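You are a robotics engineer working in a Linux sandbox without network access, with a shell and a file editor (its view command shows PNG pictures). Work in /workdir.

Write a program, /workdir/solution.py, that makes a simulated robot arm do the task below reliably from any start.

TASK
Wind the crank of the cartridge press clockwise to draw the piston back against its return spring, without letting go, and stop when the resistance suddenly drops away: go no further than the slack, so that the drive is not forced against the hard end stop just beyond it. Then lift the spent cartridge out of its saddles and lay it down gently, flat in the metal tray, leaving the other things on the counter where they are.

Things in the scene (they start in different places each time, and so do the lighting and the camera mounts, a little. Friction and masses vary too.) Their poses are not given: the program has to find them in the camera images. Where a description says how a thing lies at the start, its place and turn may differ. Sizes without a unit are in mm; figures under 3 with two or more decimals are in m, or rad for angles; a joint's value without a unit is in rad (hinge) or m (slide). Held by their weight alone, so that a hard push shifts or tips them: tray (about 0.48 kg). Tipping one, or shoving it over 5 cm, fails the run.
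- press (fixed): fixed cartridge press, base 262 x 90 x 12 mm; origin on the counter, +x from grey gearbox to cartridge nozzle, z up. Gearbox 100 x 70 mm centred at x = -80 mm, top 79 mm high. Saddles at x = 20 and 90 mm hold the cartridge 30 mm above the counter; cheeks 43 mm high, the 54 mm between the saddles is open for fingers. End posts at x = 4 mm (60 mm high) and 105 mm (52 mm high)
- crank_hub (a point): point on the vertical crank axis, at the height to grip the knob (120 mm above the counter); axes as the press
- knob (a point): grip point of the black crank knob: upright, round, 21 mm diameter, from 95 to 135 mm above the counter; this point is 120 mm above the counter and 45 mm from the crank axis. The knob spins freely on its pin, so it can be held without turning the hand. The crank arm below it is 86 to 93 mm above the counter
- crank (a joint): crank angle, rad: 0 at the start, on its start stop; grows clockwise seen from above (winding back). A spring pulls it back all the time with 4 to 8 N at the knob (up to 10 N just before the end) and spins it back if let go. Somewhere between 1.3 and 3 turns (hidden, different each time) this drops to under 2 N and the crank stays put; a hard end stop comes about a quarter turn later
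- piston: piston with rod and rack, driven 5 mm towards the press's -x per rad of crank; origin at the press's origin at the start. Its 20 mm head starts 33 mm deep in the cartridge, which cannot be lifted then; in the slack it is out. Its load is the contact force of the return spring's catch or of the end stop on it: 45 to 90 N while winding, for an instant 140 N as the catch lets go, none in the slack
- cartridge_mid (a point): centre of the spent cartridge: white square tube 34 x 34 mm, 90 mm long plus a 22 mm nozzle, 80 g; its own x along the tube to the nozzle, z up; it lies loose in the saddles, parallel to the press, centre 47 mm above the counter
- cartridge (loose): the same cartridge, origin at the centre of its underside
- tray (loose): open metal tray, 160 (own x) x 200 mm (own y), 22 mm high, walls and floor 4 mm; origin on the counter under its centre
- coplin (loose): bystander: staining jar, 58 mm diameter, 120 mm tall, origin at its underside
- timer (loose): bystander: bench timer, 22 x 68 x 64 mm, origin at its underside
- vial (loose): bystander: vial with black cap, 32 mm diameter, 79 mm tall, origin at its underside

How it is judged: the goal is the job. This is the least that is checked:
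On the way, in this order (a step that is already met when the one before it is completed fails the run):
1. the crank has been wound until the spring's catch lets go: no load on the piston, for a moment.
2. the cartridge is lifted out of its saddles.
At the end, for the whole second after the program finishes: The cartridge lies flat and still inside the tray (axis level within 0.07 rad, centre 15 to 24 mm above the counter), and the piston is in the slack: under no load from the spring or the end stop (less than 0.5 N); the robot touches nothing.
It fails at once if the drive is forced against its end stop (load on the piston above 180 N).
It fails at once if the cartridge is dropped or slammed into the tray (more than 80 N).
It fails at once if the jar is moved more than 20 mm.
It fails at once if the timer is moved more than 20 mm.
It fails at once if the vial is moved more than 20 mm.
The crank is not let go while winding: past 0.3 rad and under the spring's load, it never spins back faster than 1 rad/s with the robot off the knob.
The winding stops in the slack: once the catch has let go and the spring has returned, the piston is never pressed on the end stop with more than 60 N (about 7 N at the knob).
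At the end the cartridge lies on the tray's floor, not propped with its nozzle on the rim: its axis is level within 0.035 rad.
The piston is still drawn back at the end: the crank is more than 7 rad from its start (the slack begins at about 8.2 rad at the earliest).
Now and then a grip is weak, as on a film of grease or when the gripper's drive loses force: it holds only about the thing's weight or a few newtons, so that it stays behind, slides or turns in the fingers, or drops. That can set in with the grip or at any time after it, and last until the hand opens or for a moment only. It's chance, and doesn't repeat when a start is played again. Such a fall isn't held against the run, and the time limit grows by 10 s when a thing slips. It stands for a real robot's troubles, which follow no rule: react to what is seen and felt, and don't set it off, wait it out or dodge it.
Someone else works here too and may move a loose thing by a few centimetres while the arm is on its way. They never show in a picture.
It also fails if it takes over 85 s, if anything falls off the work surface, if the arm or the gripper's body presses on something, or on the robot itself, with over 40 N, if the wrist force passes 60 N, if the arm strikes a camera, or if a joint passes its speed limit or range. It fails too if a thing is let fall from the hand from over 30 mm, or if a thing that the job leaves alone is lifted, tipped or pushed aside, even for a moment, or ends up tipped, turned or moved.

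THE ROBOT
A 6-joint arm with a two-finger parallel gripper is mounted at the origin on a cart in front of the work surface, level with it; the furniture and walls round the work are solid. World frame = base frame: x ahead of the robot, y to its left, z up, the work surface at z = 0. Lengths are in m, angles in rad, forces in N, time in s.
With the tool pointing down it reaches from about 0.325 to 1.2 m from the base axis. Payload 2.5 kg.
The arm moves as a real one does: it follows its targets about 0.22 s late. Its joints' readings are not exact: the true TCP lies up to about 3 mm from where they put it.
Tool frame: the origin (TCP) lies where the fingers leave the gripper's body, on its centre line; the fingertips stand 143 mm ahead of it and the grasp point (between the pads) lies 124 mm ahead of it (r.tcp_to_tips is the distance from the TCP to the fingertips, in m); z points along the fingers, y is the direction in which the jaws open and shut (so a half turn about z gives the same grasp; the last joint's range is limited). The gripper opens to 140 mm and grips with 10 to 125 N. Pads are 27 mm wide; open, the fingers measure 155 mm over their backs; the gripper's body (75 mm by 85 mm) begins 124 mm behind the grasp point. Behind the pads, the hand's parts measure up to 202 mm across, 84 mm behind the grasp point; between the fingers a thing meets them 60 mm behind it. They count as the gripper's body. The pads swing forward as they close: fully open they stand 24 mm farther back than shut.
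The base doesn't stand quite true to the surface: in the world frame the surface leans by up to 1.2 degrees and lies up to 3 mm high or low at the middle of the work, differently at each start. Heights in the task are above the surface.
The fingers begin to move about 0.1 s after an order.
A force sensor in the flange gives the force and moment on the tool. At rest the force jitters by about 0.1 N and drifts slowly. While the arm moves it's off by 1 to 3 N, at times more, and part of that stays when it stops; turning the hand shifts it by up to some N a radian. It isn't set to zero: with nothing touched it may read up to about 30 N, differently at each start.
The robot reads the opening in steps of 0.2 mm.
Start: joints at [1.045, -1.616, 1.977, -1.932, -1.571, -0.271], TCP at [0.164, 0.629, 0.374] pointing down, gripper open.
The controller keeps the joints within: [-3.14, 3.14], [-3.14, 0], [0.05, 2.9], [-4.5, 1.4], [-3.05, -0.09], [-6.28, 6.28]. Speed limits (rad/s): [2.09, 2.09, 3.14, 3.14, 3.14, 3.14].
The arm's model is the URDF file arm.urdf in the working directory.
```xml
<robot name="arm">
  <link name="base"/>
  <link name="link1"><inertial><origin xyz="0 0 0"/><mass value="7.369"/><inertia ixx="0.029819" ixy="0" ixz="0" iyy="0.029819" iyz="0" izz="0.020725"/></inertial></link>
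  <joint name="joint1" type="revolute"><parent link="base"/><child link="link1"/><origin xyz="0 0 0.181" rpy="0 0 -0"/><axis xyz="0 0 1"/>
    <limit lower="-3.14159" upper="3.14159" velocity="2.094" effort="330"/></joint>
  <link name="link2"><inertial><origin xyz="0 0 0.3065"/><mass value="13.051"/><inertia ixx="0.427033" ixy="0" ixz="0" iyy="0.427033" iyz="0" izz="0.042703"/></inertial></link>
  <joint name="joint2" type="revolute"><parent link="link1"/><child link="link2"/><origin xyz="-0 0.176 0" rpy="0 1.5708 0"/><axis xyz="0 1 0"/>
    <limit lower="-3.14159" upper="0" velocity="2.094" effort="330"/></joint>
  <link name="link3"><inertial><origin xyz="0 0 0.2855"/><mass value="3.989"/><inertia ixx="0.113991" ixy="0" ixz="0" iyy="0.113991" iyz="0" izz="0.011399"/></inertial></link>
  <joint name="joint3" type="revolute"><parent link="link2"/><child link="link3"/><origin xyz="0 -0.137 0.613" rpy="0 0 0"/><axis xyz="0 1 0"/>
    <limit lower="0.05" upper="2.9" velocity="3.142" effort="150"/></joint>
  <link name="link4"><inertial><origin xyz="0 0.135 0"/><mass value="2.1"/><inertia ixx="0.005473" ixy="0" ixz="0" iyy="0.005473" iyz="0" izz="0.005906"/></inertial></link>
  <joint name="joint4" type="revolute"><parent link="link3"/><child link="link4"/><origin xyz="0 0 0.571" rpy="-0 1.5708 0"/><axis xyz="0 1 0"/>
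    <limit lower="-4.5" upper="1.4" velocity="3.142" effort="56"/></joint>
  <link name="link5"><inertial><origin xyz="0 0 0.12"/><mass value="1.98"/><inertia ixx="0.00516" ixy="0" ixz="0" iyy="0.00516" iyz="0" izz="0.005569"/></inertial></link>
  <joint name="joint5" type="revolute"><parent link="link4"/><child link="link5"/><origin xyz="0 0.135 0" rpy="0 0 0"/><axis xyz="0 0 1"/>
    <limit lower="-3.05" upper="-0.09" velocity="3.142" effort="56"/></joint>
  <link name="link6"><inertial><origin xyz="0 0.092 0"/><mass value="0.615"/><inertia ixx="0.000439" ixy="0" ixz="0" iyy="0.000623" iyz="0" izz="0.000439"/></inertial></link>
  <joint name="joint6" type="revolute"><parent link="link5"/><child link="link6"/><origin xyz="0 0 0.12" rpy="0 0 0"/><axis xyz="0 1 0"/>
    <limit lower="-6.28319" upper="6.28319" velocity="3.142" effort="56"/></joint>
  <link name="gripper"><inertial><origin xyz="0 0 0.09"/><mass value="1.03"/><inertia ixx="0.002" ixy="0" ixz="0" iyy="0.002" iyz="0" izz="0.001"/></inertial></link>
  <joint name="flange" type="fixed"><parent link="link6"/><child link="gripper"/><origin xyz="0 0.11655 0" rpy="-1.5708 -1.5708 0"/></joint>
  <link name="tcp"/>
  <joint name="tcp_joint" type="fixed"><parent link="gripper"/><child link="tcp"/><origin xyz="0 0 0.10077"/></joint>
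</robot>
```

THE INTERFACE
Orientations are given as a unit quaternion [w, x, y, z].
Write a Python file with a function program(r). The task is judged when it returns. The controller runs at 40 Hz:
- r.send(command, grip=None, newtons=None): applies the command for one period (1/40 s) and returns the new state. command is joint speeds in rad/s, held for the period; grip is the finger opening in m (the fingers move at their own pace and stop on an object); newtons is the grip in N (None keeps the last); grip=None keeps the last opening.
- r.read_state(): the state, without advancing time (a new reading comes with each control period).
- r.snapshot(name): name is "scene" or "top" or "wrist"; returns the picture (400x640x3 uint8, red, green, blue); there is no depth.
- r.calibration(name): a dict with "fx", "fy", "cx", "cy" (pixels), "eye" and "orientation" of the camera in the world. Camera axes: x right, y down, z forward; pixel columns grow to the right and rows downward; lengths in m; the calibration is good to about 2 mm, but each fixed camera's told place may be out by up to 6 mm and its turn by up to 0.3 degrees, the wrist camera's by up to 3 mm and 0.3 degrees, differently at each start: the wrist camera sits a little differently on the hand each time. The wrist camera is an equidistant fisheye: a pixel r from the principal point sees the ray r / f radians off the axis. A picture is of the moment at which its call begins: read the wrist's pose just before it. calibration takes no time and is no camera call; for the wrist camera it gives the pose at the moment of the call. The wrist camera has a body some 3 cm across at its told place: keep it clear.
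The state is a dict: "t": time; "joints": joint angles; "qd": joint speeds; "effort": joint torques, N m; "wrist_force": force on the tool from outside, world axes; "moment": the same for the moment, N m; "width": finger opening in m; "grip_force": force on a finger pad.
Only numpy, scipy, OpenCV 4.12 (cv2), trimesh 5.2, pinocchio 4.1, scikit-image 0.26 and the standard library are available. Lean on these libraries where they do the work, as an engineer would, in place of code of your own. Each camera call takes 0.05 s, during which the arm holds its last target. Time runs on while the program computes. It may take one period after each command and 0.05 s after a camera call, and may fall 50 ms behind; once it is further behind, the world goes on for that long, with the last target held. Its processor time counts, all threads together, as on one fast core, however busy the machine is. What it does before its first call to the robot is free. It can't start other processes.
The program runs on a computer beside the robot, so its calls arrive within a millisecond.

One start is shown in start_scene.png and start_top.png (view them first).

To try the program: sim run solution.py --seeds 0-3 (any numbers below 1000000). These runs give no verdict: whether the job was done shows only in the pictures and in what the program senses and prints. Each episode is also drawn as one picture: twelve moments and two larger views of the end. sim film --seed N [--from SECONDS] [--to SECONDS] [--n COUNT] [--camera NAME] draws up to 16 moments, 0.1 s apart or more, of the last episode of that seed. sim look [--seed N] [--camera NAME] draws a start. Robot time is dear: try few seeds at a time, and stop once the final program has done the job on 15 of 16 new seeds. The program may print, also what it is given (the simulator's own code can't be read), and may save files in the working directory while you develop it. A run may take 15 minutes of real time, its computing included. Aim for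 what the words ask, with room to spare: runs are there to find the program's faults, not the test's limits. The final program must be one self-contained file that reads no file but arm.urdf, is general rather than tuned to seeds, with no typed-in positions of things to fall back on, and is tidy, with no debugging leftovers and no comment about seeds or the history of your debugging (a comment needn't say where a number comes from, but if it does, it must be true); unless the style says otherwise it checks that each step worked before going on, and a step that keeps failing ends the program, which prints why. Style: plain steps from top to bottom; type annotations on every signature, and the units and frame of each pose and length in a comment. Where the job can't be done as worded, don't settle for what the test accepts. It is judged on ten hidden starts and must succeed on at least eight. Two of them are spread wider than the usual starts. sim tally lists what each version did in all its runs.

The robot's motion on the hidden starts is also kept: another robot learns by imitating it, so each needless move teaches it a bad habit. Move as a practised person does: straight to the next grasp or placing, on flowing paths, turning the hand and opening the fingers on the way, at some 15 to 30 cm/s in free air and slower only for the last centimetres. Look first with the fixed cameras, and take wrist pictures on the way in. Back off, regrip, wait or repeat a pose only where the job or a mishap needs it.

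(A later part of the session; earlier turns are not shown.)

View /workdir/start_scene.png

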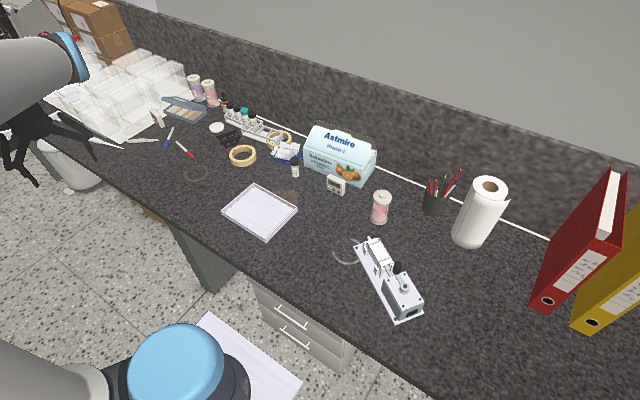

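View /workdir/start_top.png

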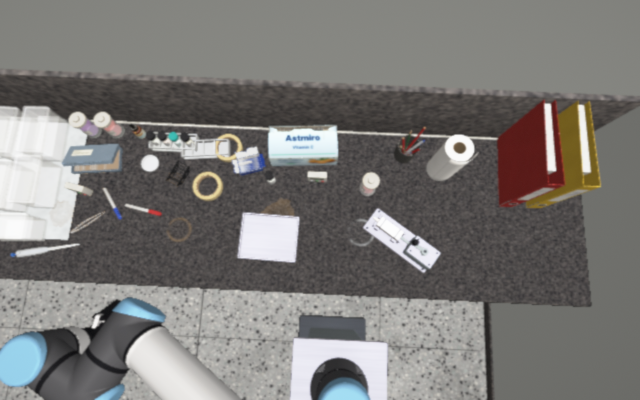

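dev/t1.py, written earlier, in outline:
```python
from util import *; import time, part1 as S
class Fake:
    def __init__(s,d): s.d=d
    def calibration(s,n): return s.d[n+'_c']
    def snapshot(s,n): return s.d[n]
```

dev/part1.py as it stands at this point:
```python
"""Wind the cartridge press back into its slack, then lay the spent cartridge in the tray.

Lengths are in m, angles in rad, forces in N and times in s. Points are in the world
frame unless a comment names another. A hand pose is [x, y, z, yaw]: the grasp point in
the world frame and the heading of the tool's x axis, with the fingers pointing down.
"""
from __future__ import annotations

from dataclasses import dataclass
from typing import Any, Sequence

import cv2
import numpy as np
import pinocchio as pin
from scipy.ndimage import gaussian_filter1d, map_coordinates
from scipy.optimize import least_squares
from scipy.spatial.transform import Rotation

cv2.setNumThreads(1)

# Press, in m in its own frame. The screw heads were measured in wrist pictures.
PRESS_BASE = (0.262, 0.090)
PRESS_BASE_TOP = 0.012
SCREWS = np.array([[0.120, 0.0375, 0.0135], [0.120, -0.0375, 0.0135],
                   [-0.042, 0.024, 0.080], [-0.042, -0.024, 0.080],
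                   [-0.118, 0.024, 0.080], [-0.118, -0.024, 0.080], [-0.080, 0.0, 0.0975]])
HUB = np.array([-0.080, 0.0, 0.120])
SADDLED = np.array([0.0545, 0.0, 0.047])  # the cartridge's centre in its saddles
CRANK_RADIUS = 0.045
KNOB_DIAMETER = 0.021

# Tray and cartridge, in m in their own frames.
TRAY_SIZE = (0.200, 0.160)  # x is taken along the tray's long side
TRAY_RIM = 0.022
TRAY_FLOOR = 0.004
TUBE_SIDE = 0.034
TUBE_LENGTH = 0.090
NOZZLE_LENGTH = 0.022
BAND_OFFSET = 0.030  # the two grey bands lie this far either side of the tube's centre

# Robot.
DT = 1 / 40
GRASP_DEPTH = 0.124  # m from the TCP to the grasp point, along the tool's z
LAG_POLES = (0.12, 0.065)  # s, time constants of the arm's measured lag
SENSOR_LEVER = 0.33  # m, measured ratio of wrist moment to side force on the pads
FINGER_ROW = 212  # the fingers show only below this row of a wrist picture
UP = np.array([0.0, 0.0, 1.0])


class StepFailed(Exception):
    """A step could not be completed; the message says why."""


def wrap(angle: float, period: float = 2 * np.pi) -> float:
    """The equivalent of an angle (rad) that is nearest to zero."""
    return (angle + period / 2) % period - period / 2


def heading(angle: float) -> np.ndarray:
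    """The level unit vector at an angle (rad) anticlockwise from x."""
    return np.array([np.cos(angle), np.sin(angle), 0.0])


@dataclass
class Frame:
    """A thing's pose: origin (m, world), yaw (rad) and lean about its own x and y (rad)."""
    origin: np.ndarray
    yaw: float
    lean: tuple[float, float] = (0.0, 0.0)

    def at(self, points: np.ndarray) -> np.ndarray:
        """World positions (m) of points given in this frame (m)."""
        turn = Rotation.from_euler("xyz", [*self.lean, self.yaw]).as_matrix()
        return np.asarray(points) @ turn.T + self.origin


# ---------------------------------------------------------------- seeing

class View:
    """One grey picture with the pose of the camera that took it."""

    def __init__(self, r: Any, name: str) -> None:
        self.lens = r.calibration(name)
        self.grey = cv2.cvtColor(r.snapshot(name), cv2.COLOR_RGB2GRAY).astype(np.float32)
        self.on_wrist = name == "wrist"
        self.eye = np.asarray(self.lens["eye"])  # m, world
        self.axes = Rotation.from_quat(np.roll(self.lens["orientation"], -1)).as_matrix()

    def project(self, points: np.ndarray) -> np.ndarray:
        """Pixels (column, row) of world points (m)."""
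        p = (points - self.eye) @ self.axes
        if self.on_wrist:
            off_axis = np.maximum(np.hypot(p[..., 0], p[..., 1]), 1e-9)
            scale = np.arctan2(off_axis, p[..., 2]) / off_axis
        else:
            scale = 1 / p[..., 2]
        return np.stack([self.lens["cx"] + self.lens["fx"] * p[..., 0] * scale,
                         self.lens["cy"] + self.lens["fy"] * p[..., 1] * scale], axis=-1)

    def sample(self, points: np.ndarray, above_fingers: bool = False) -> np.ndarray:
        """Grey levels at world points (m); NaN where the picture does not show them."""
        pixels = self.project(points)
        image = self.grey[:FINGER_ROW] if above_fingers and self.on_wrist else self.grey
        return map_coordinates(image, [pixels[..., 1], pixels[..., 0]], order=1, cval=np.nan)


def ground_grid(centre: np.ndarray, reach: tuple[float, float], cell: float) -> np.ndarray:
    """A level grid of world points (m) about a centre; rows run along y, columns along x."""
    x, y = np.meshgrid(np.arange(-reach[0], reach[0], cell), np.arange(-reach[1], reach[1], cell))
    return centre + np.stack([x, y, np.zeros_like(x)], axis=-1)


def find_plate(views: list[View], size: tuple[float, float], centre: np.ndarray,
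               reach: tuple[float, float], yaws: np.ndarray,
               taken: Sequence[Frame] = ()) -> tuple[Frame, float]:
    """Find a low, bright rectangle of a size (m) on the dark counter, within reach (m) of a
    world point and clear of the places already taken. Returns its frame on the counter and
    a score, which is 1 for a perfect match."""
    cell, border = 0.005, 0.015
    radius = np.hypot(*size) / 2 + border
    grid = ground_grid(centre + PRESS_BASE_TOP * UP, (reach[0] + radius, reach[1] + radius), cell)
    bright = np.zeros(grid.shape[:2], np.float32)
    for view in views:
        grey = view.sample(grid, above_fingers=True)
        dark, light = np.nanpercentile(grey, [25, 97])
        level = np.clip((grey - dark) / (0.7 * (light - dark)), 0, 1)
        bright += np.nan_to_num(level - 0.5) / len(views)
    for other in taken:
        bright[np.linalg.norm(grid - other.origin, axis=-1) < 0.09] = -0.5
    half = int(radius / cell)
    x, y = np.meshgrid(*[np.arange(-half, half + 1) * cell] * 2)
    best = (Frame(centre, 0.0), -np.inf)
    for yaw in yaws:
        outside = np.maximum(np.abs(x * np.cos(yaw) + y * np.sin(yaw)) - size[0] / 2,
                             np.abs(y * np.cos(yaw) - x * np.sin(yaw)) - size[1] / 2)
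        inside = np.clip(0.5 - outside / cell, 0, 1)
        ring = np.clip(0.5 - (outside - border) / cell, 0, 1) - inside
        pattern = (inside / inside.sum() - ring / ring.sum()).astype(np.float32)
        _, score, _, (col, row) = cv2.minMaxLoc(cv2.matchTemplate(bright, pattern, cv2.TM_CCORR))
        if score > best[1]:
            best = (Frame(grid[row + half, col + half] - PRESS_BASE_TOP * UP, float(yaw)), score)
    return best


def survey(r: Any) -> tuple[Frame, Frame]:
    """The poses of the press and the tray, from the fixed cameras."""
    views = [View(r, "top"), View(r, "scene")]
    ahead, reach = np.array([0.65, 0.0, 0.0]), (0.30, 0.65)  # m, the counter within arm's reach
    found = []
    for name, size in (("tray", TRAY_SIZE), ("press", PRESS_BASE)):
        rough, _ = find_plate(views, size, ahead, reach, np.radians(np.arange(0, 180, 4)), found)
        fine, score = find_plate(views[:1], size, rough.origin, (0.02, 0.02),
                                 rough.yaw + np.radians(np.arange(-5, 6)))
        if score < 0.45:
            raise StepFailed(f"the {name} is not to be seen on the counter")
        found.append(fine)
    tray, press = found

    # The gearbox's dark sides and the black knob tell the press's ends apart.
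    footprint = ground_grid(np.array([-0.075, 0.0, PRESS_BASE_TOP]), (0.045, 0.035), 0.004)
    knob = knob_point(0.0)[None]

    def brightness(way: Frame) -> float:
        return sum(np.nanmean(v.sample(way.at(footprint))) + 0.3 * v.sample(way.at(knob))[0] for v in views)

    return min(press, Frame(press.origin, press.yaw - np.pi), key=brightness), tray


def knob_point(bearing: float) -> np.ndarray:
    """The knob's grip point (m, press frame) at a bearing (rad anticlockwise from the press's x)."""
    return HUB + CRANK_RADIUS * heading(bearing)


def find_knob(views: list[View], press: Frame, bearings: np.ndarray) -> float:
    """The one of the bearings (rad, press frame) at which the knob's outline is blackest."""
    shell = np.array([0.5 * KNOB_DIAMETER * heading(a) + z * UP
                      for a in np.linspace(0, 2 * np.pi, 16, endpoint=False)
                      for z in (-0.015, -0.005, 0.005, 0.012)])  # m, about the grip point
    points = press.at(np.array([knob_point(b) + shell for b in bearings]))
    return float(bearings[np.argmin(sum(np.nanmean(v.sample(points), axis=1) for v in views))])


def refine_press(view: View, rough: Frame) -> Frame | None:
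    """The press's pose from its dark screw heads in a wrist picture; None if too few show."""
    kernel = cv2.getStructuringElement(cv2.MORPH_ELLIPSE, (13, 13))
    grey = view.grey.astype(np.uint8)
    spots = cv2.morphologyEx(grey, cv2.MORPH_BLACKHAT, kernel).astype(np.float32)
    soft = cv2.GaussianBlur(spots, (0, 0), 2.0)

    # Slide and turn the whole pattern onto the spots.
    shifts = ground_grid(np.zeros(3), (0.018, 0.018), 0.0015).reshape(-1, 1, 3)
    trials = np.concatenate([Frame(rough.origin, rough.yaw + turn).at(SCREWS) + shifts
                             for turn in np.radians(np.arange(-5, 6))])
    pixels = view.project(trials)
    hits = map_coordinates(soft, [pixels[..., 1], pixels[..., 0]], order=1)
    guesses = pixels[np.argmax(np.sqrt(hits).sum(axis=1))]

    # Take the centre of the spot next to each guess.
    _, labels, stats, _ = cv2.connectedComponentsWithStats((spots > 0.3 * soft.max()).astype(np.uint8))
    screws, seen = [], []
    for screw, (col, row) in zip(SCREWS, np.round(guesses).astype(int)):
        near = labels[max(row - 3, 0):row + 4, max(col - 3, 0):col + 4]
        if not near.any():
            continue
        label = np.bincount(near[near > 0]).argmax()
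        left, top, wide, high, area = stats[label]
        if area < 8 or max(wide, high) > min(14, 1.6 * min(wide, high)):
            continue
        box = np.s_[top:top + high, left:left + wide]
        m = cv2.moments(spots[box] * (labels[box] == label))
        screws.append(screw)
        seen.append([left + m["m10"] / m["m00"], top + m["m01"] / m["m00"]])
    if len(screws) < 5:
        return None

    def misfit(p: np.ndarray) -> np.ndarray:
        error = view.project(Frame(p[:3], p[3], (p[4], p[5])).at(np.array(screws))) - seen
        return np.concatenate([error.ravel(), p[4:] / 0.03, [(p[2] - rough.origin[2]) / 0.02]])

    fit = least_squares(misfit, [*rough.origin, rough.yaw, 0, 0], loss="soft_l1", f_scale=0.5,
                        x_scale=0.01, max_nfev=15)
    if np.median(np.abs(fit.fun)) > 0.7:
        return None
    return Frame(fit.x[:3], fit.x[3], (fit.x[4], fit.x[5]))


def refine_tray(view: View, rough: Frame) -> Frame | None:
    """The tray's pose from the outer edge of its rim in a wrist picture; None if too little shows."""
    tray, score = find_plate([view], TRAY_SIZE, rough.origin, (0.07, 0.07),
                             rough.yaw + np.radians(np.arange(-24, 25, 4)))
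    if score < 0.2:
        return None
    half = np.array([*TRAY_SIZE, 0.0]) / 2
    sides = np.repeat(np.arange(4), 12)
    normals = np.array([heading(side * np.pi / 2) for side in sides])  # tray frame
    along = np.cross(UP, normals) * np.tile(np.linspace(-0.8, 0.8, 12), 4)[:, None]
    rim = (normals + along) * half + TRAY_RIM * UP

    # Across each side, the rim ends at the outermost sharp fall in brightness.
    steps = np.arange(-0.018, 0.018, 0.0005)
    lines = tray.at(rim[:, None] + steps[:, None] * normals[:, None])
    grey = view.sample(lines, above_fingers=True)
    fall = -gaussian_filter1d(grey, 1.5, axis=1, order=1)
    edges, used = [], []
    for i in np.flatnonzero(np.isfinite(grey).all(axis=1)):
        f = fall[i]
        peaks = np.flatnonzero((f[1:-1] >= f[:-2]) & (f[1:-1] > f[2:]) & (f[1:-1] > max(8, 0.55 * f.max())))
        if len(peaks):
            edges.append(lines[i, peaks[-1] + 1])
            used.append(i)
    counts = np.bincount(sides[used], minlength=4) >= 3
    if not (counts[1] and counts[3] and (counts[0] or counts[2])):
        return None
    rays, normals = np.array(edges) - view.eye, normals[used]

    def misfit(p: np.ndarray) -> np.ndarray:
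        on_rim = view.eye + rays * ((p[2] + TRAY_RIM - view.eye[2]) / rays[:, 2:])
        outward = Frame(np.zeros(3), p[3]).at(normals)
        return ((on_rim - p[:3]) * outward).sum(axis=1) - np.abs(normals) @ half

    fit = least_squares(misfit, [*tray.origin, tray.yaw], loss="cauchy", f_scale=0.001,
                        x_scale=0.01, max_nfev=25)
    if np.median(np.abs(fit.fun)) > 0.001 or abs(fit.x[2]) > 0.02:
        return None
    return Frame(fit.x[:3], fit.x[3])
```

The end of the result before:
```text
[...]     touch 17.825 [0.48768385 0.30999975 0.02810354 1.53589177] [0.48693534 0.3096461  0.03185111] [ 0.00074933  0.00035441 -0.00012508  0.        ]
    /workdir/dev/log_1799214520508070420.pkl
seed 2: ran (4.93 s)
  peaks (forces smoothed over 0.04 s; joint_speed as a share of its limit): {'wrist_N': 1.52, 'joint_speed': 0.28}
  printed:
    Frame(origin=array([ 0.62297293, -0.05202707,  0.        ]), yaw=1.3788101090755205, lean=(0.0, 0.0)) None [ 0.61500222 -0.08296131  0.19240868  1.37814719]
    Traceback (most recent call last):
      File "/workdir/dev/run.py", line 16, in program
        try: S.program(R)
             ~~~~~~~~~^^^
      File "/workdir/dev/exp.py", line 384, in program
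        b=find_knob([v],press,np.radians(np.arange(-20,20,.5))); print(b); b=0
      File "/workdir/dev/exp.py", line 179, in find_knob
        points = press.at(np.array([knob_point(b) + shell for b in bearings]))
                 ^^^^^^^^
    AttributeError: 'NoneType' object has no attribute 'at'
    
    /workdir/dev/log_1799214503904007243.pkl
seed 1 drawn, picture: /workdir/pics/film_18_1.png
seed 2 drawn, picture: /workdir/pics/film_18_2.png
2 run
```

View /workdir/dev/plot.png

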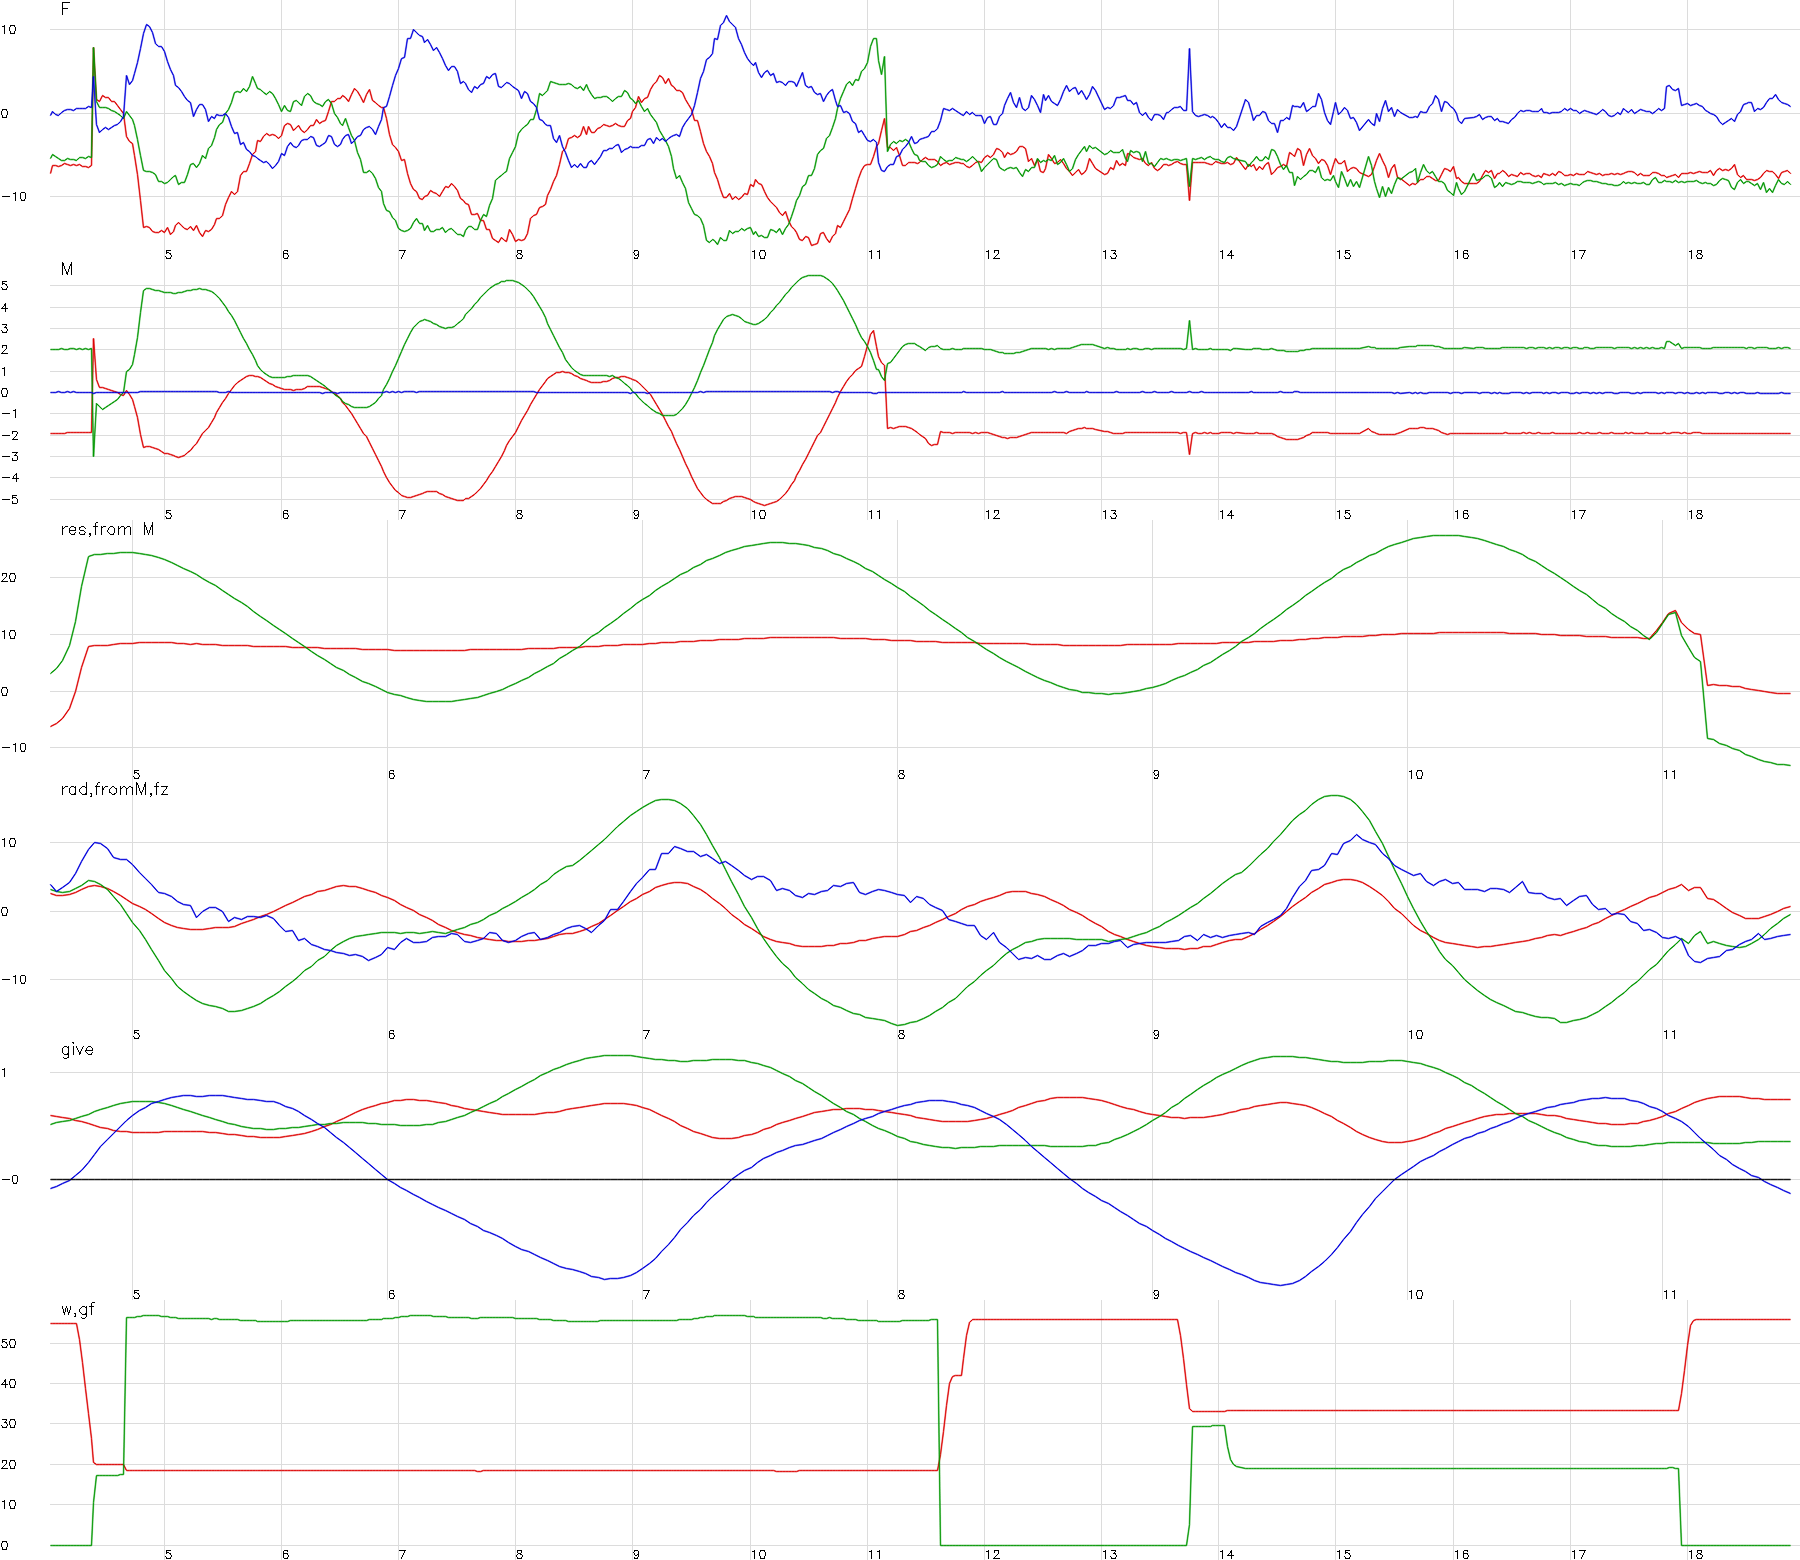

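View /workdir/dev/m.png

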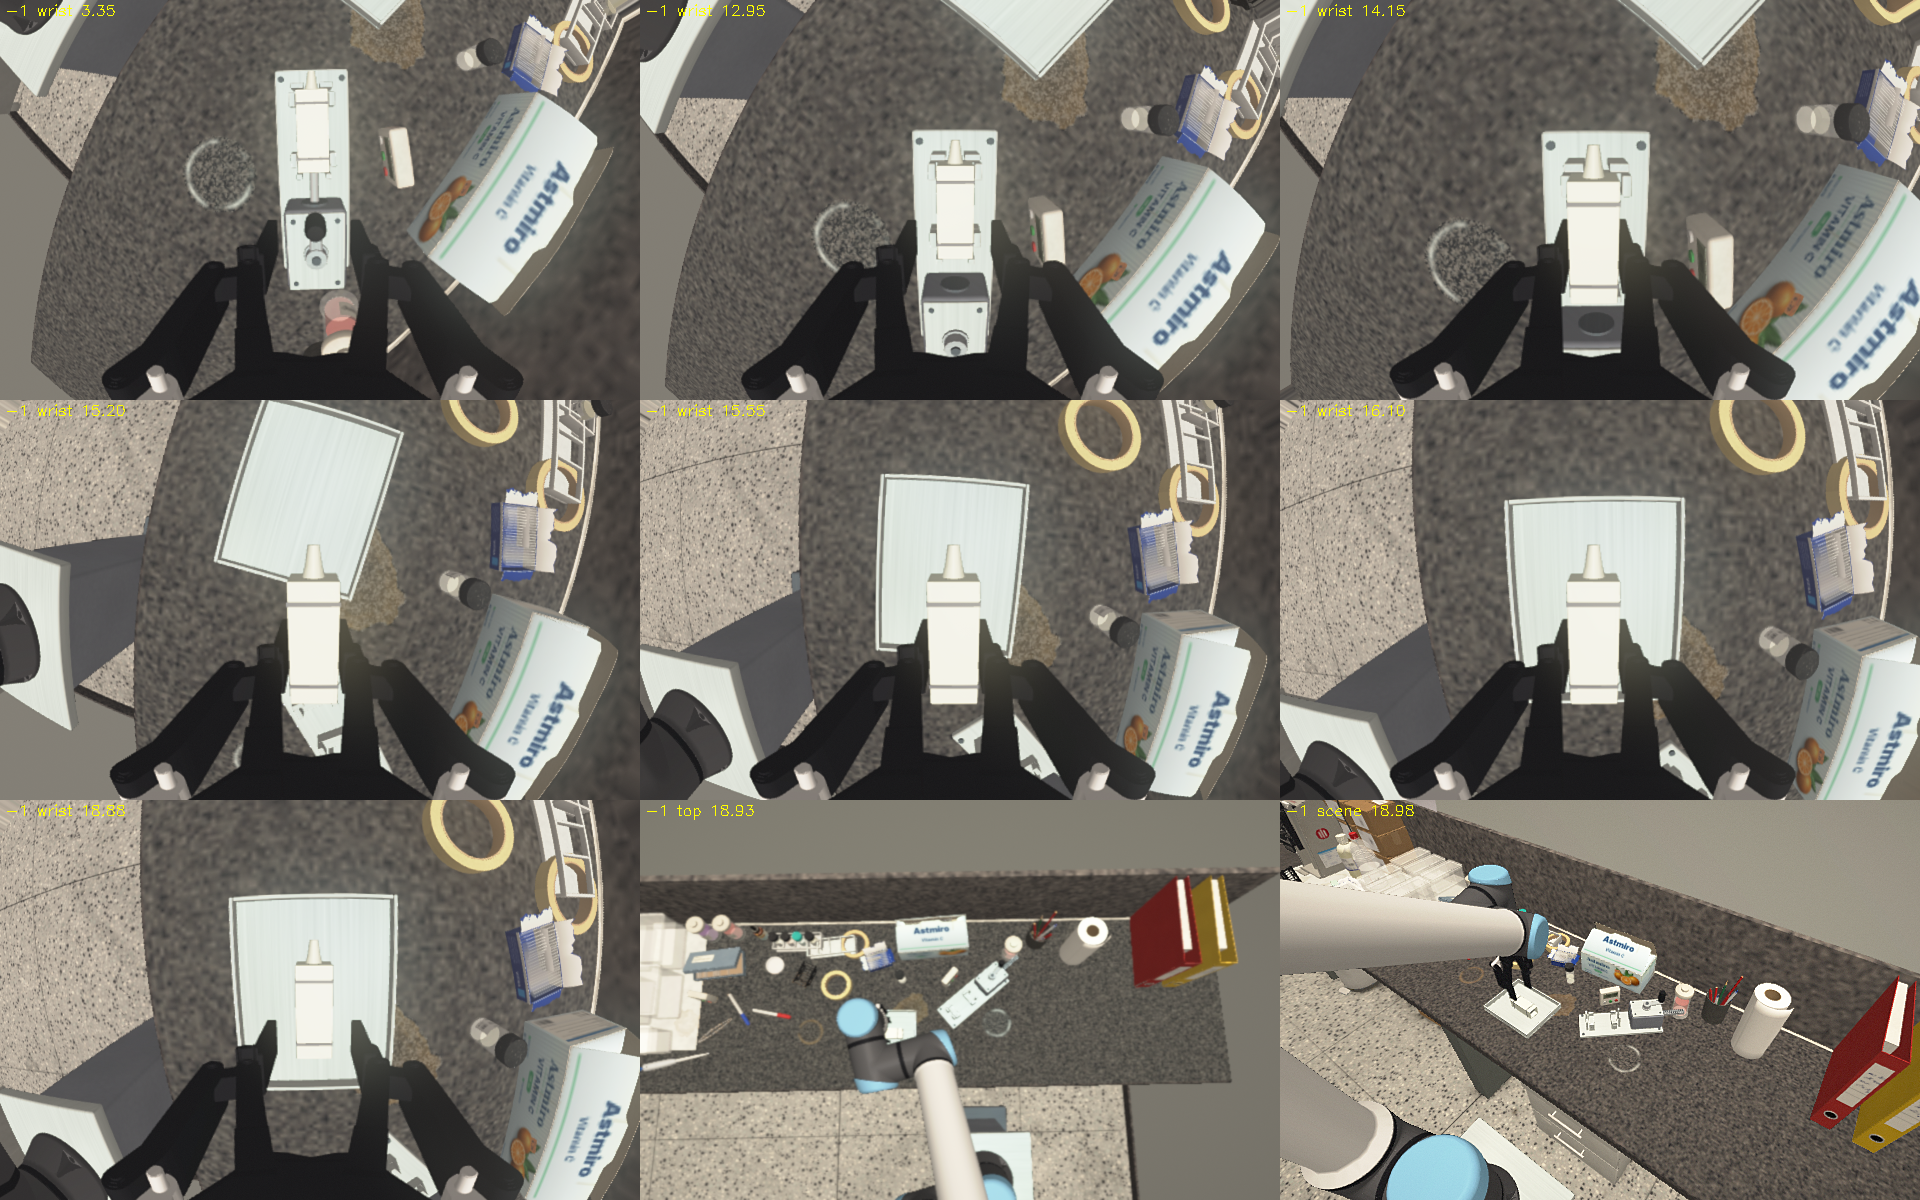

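```bash
cd /workdir/dev; python - <<'E'
from t1 import *
F=sorted(glob.glob('log_*.pkl'))
log,pics=pickle.load(open(F[-1],'rb'))
for l in log:
    if 13.65<l['t']<14.3 or 17.6<l['t']<18: print(round(l['t'],3),l['wrist_force'].round(1),l['moment'].round(2),round(l['grip_force'],1),l['width'])
a=pics[-3][3]
log,pics=pickle.load(open(F[-2],'rb'))
im=pics[2][3]; g=cv2.cvtColor(im,cv2.COLOR_RGB2GRAY); sp=cv2.morphologyEx(g,cv2.MORPH_BLACKHAT,cv2.getStructuringElement(cv2.MORPH_ELLIPSE,(13,13)))
cv2.imwrite('m.png',cv2.resize(np.hstack([im[40:320,220:420,::-1],np.dstack([sp]*3)[40:320,220:420],a[40:320,220:420,::-1]]),None,fx=3,fy=3,interpolation=cv2.INTER_NEAREST))
E
```

View /workdir/dev/m.png

```text
13.675 [ 3.  -3.5 -2.9] [-0.08 -0.04 -0.04] 0.0 0.051959
13.7 [ 2.9 -3.4 -3.3] [-0.07 -0.05 -0.03] 0.0 0.046134
13.725 [ 2.9 -3.2 -3.2] [-0.06 -0.03 -0.02] 0.0 0.039842999999999996
13.75 [-1.4 -6.6  4.1] [-1.07  1.29  0.01] 5.2 0.033785
13.775 [ 3.2 -3.3 -3.5] [-0.11 -0.05 -0.04] 29.5 0.033086
13.8 [ 3.1 -3.3 -3.9] [-0.08 -0.03 -0.02] 29.5 0.033086
13.825 [ 3.2 -3.2 -3.9] [-0.08 -0.07 -0.02] 29.5 0.033086
13.85 [ 3.1 -3.2 -3.9] [-0.09 -0.04 -0.01] 29.5 0.033086
13.875 [ 3.2 -3.4 -3.7] [-0.08 -0.05 -0.03] 29.5 0.033086
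13.9 [ 3.1 -3.1 -3.9] [-0.08 -0.04 -0.03] 29.5 0.033086
13.925 [ 3.  -3.  -4.1] [-0.07 -0.03 -0.03] 29.5 0.033086
13.95 [ 3.  -3.2 -4. ] [-0.09 -0.05 -0.02] 29.5 0.033086
13.975 [ 3.3 -3.3 -4.3] [-0.08 -0.06 -0.02] 29.5 0.033086
14.0 [ 3.1 -3.4 -4.7] [-0.08 -0.04 -0.02] 29.5 0.033086
14.025 [ 3.  -3.6 -5.3] [-0.07 -0.04 -0.02] 29.5 0.033086
14.05 [ 3.1 -3.7 -4.8] [-0.07 -0.05 -0.02] 29.5 0.033086
14.075 [ 3.2 -3.2 -5.3] [-0.06 -0.08 -0.03] 24.5 0.033319
14.1 [ 2.9 -3.  -5.3] [-0.05 -0.11 -0.03] 21.1 0.033319
14.125 [ 3.  -3.3 -5.7] [-0.08 -0.02 -0.02] 19.9 0.033319
14.15 [ 3.8 -3.4 -5.2] [-0.07 -0.04 -0.02] 19.4 0.033319
14.225 [ 2.3 -3.6 -2. ] [-0.09 -0.05 -0.02] 19.1 0.033319
14.25 [ 2.9 -4.2 -2.4] [-0.08 -0.07 -0.03] 19.1 0.033319
14.275 [ 2.7 -3.7 -3.6] [-0.09 -0.06 -0.01] 19.1 0.033319
17.625 [ 1.6 -6.1 -3.2] [-0.08 -0.   -0.06] 19.1 0.033319
17.65 [ 1.6 -6.4 -3.5] [-0.08  0.01 -0.05] 19.1 0.033319
17.675 [ 1.5 -6.3 -3.4] [-0.08 -0.01 -0.06] 19.1 0.033319
17.7 [ 2.  -5.8 -3.7] [-0.08  0.01 -0.05] 19.1 0.033319
17.725 [ 1.9 -5.5 -3.4] [-0.08 -0.   -0.06] 19.1 0.033319
17.75 [ 1.9 -6.1 -3.1] [-0.08  0.   -0.07] 19.1 0.033319
17.775 [ 1.6 -6.1 -3.3] [-0.08  0.01 -0.05] 19.1 0.033319
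17.8 [ 1.7 -5.9 -3.1] [-0.05 -0.   -0.07] 19.1 0.033319
17.825 [ 1.4 -6.  -0.4] [-0.12  0.29 -0.06] 19.0 0.033319
17.85 [ 1.5 -6.  -0.3] [-0.09  0.31 -0.06] 19.1 0.033319
17.875 [ 1.6 -6.1 -0.8] [-0.05  0.2  -0.06] 19.1 0.033319
17.9 [ 1.8 -5.9 -0.9] [-0.07  0.14 -0.07] 19.1 0.033319
17.925 [ 1.4 -6.2 -0.6] [-0.08  0.21 -0.06] 19.1 0.033319
17.95 [ 1.8 -6.  -2.7] [-0.09 -0.   -0.06] 0.0 0.037513
17.975 [ 1.8 -6.1 -2.6] [-0.08  0.01 -0.07] 0.0 0.043338
```

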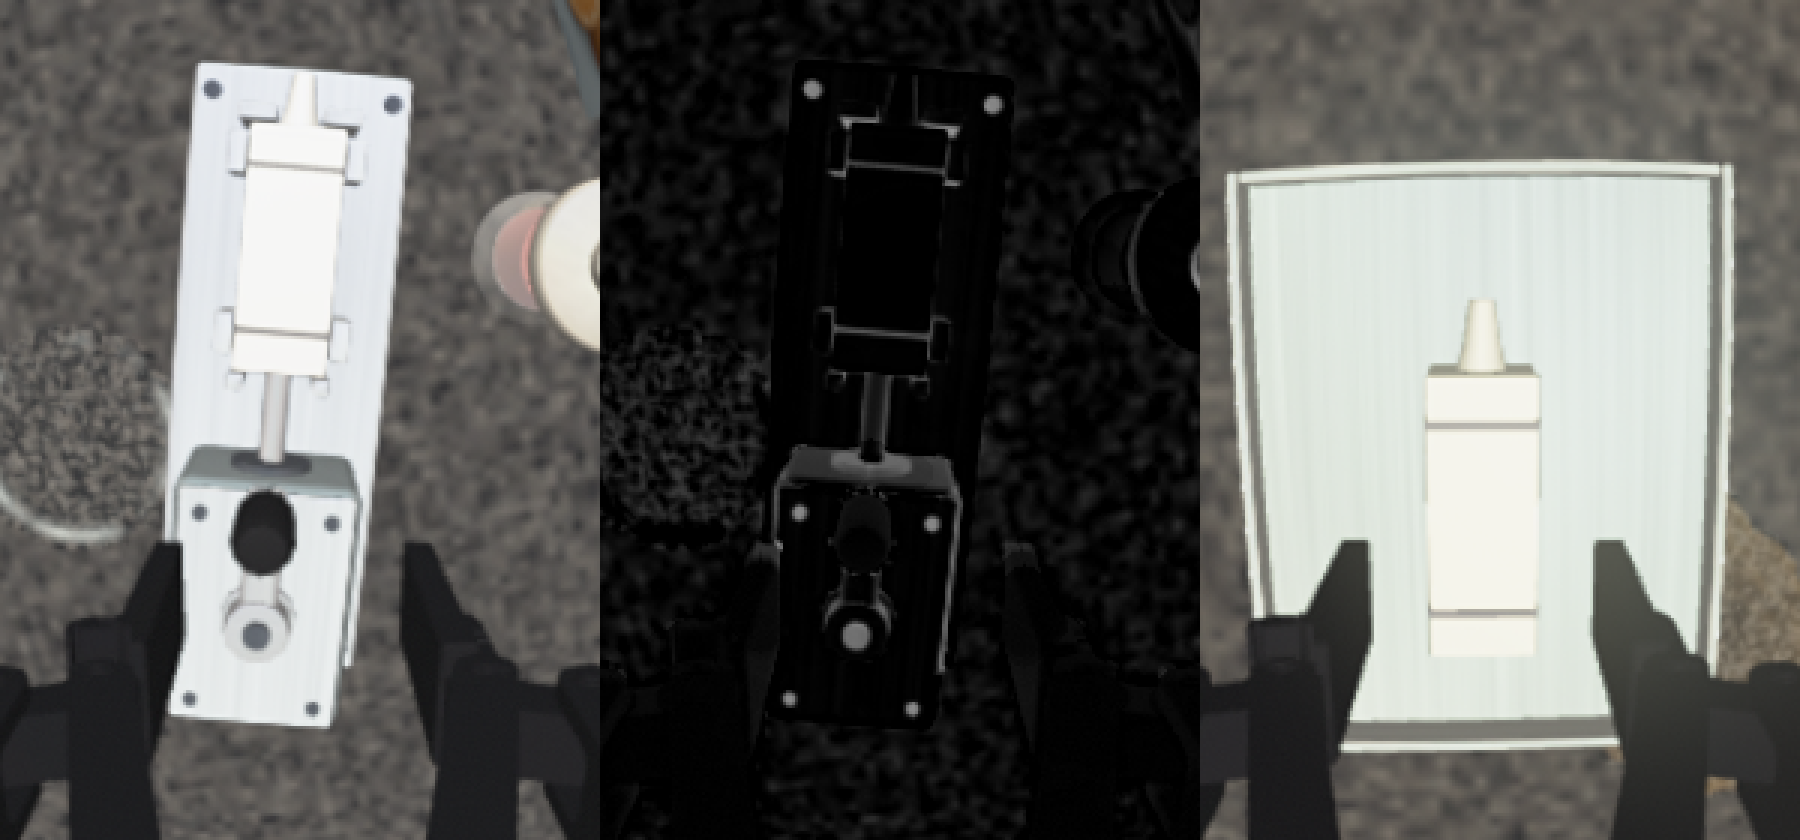

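```bash
cd /workdir/dev; python - <<'E'
s=open('part1.py').read()
a=s.index("def refine_press"); b=s.index("    def misfit(p: np.ndarray) -> np.ndarray:\n        error = view")
s=s[:a]+'''def dark_spots(view: View) -> np.ndarray:
    """Centres (pixels) of the small, round, dark spots on bright ground."""
    grey = view.grey.astype(np.uint8)
    depth = cv2.morphologyEx(grey, cv2.MORPH_BLACKHAT, cv2.getStructuringElement(cv2.MORPH_ELLIPSE, (13, 13)))
    mask = depth > 0.3 * np.percentile(grey[::4, ::4], 99)
    _, labels, stats, _ = cv2.connectedComponentsWithStats(mask.astype(np.uint8))
    centres = []
    for label, (left, top, wide, high, area) in enumerate(stats):
        if area >= max(7, 0.55 * wide * high) and max(wide, high) <= min(14, 1.6 * min(wide, high)):
            box = np.s_[top:top + high, left:left + wide]
            m = cv2.moments(depth[box] * (labels[box] == label))
            centres.append([left + m["m10"] / m["m00"], top + m["m01"] / m["m00"]])
    return np.array(centres).reshape(-1, 2)


def refine_press(view: View, rough: Frame) -> Frame | None:
    """The press's pose from its dark screw heads in a wrist picture; None if too few show."""
    spots = dark_spots(view)
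    if len(spots) < 5:
        return None

    # Slide and turn the whole pattern of screws onto the spots.
    shifts = ground_grid(np.zeros(3), (0.026, 0.026), 0.002).reshape(-1, 1, 3)
    trials = np.concatenate([Frame(rough.origin + rise * UP, rough.yaw + turn).at(SCREWS) + shifts
                             for turn in np.radians(np.arange(-8, 9, 2)) for rise in (-0.005, 0.005)])
    free = np.ones(view.grey.shape, np.uint8)
    free[tuple(np.round(spots).astype(int).T[::-1])] = 0
    gap = np.minimum(cv2.distanceTransform(free, cv2.DIST_L2, 3), 7)  # pixels to the nearest spot
    pixels = view.project(trials)
    gaps = map_coordinates(gap, [pixels[..., 1], pixels[..., 0]], order=0, cval=7)
    best = np.argmin(gaps.sum(axis=1))
    matched = gaps[best] < 6
    if matched.sum() < 5:
        return None
    screws = SCREWS[matched]
    seen = spots[np.linalg.norm(pixels[best, matched, None] - spots, axis=-1).argmin(axis=1)]

'''+s[b:]
s=s.replace("at(np.array(screws))","at(screws)").replace("x_scale=0.01, max_nfev=15","x_scale=0.01, max_nfev=40")
open('part1.py','w').write(s)
E
cat > t3.py <<'E'
from t1 import *
def views(f):
    log,pics=pickle.load(open(f,'rb')); return [S.View(Fake({n:im,n+'_c':c}),n) for n,s,c,im in pics],pics
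if __name__=='__main__':
  for f in sorted(glob.glob('log_*.pkl')):
    V,pics=views(f); d={}
    for n,s,c,im in pics[:2]: d[n]=im; d[n+'_c']=c
    p,t=S.survey(Fake(d)); t0=time.process_time(); q=S.refine_press(V[2],p); t0=time.process_time()-t0
    print(len(S.dark_spots(V[2])),q and ((q.origin-p.origin).round(4),np.degrees([q.yaw-p.yaw,*q.lean]).round(2),np.abs(V[2].project(q.at(S.SCREWS))[:,None]-S.dark_spots(V[2])).sum(-1).min(1).round(1)),t0)
E
OMP_NUM_THREADS=1 python t3.py
```

```text
10 (array([-0.0042, -0.0028, -0.001 ]), array([ 0.82,  0.2 , -0.01]), array([0.1, 0.2, 0.1, 0.3, 0.2, 0.1, 0.5])) 0.01607444500000005
9 (array([-0.0068, -0.0015, -0.0062]), array([-4.95, -0.13, -0.24]), array([0.1, 0.1, 0.2, 0.1, 0.1, 0.2, 0.6])) 0.018759356999999977
15 (array([ 0.0059, -0.0101, -0.0025]), array([1.3 , 0.37, 0.19]), array([0.1, 0.3, 0.2, 0.2, 0.4, 0.2, 0.6])) 0.015445955999999983
```

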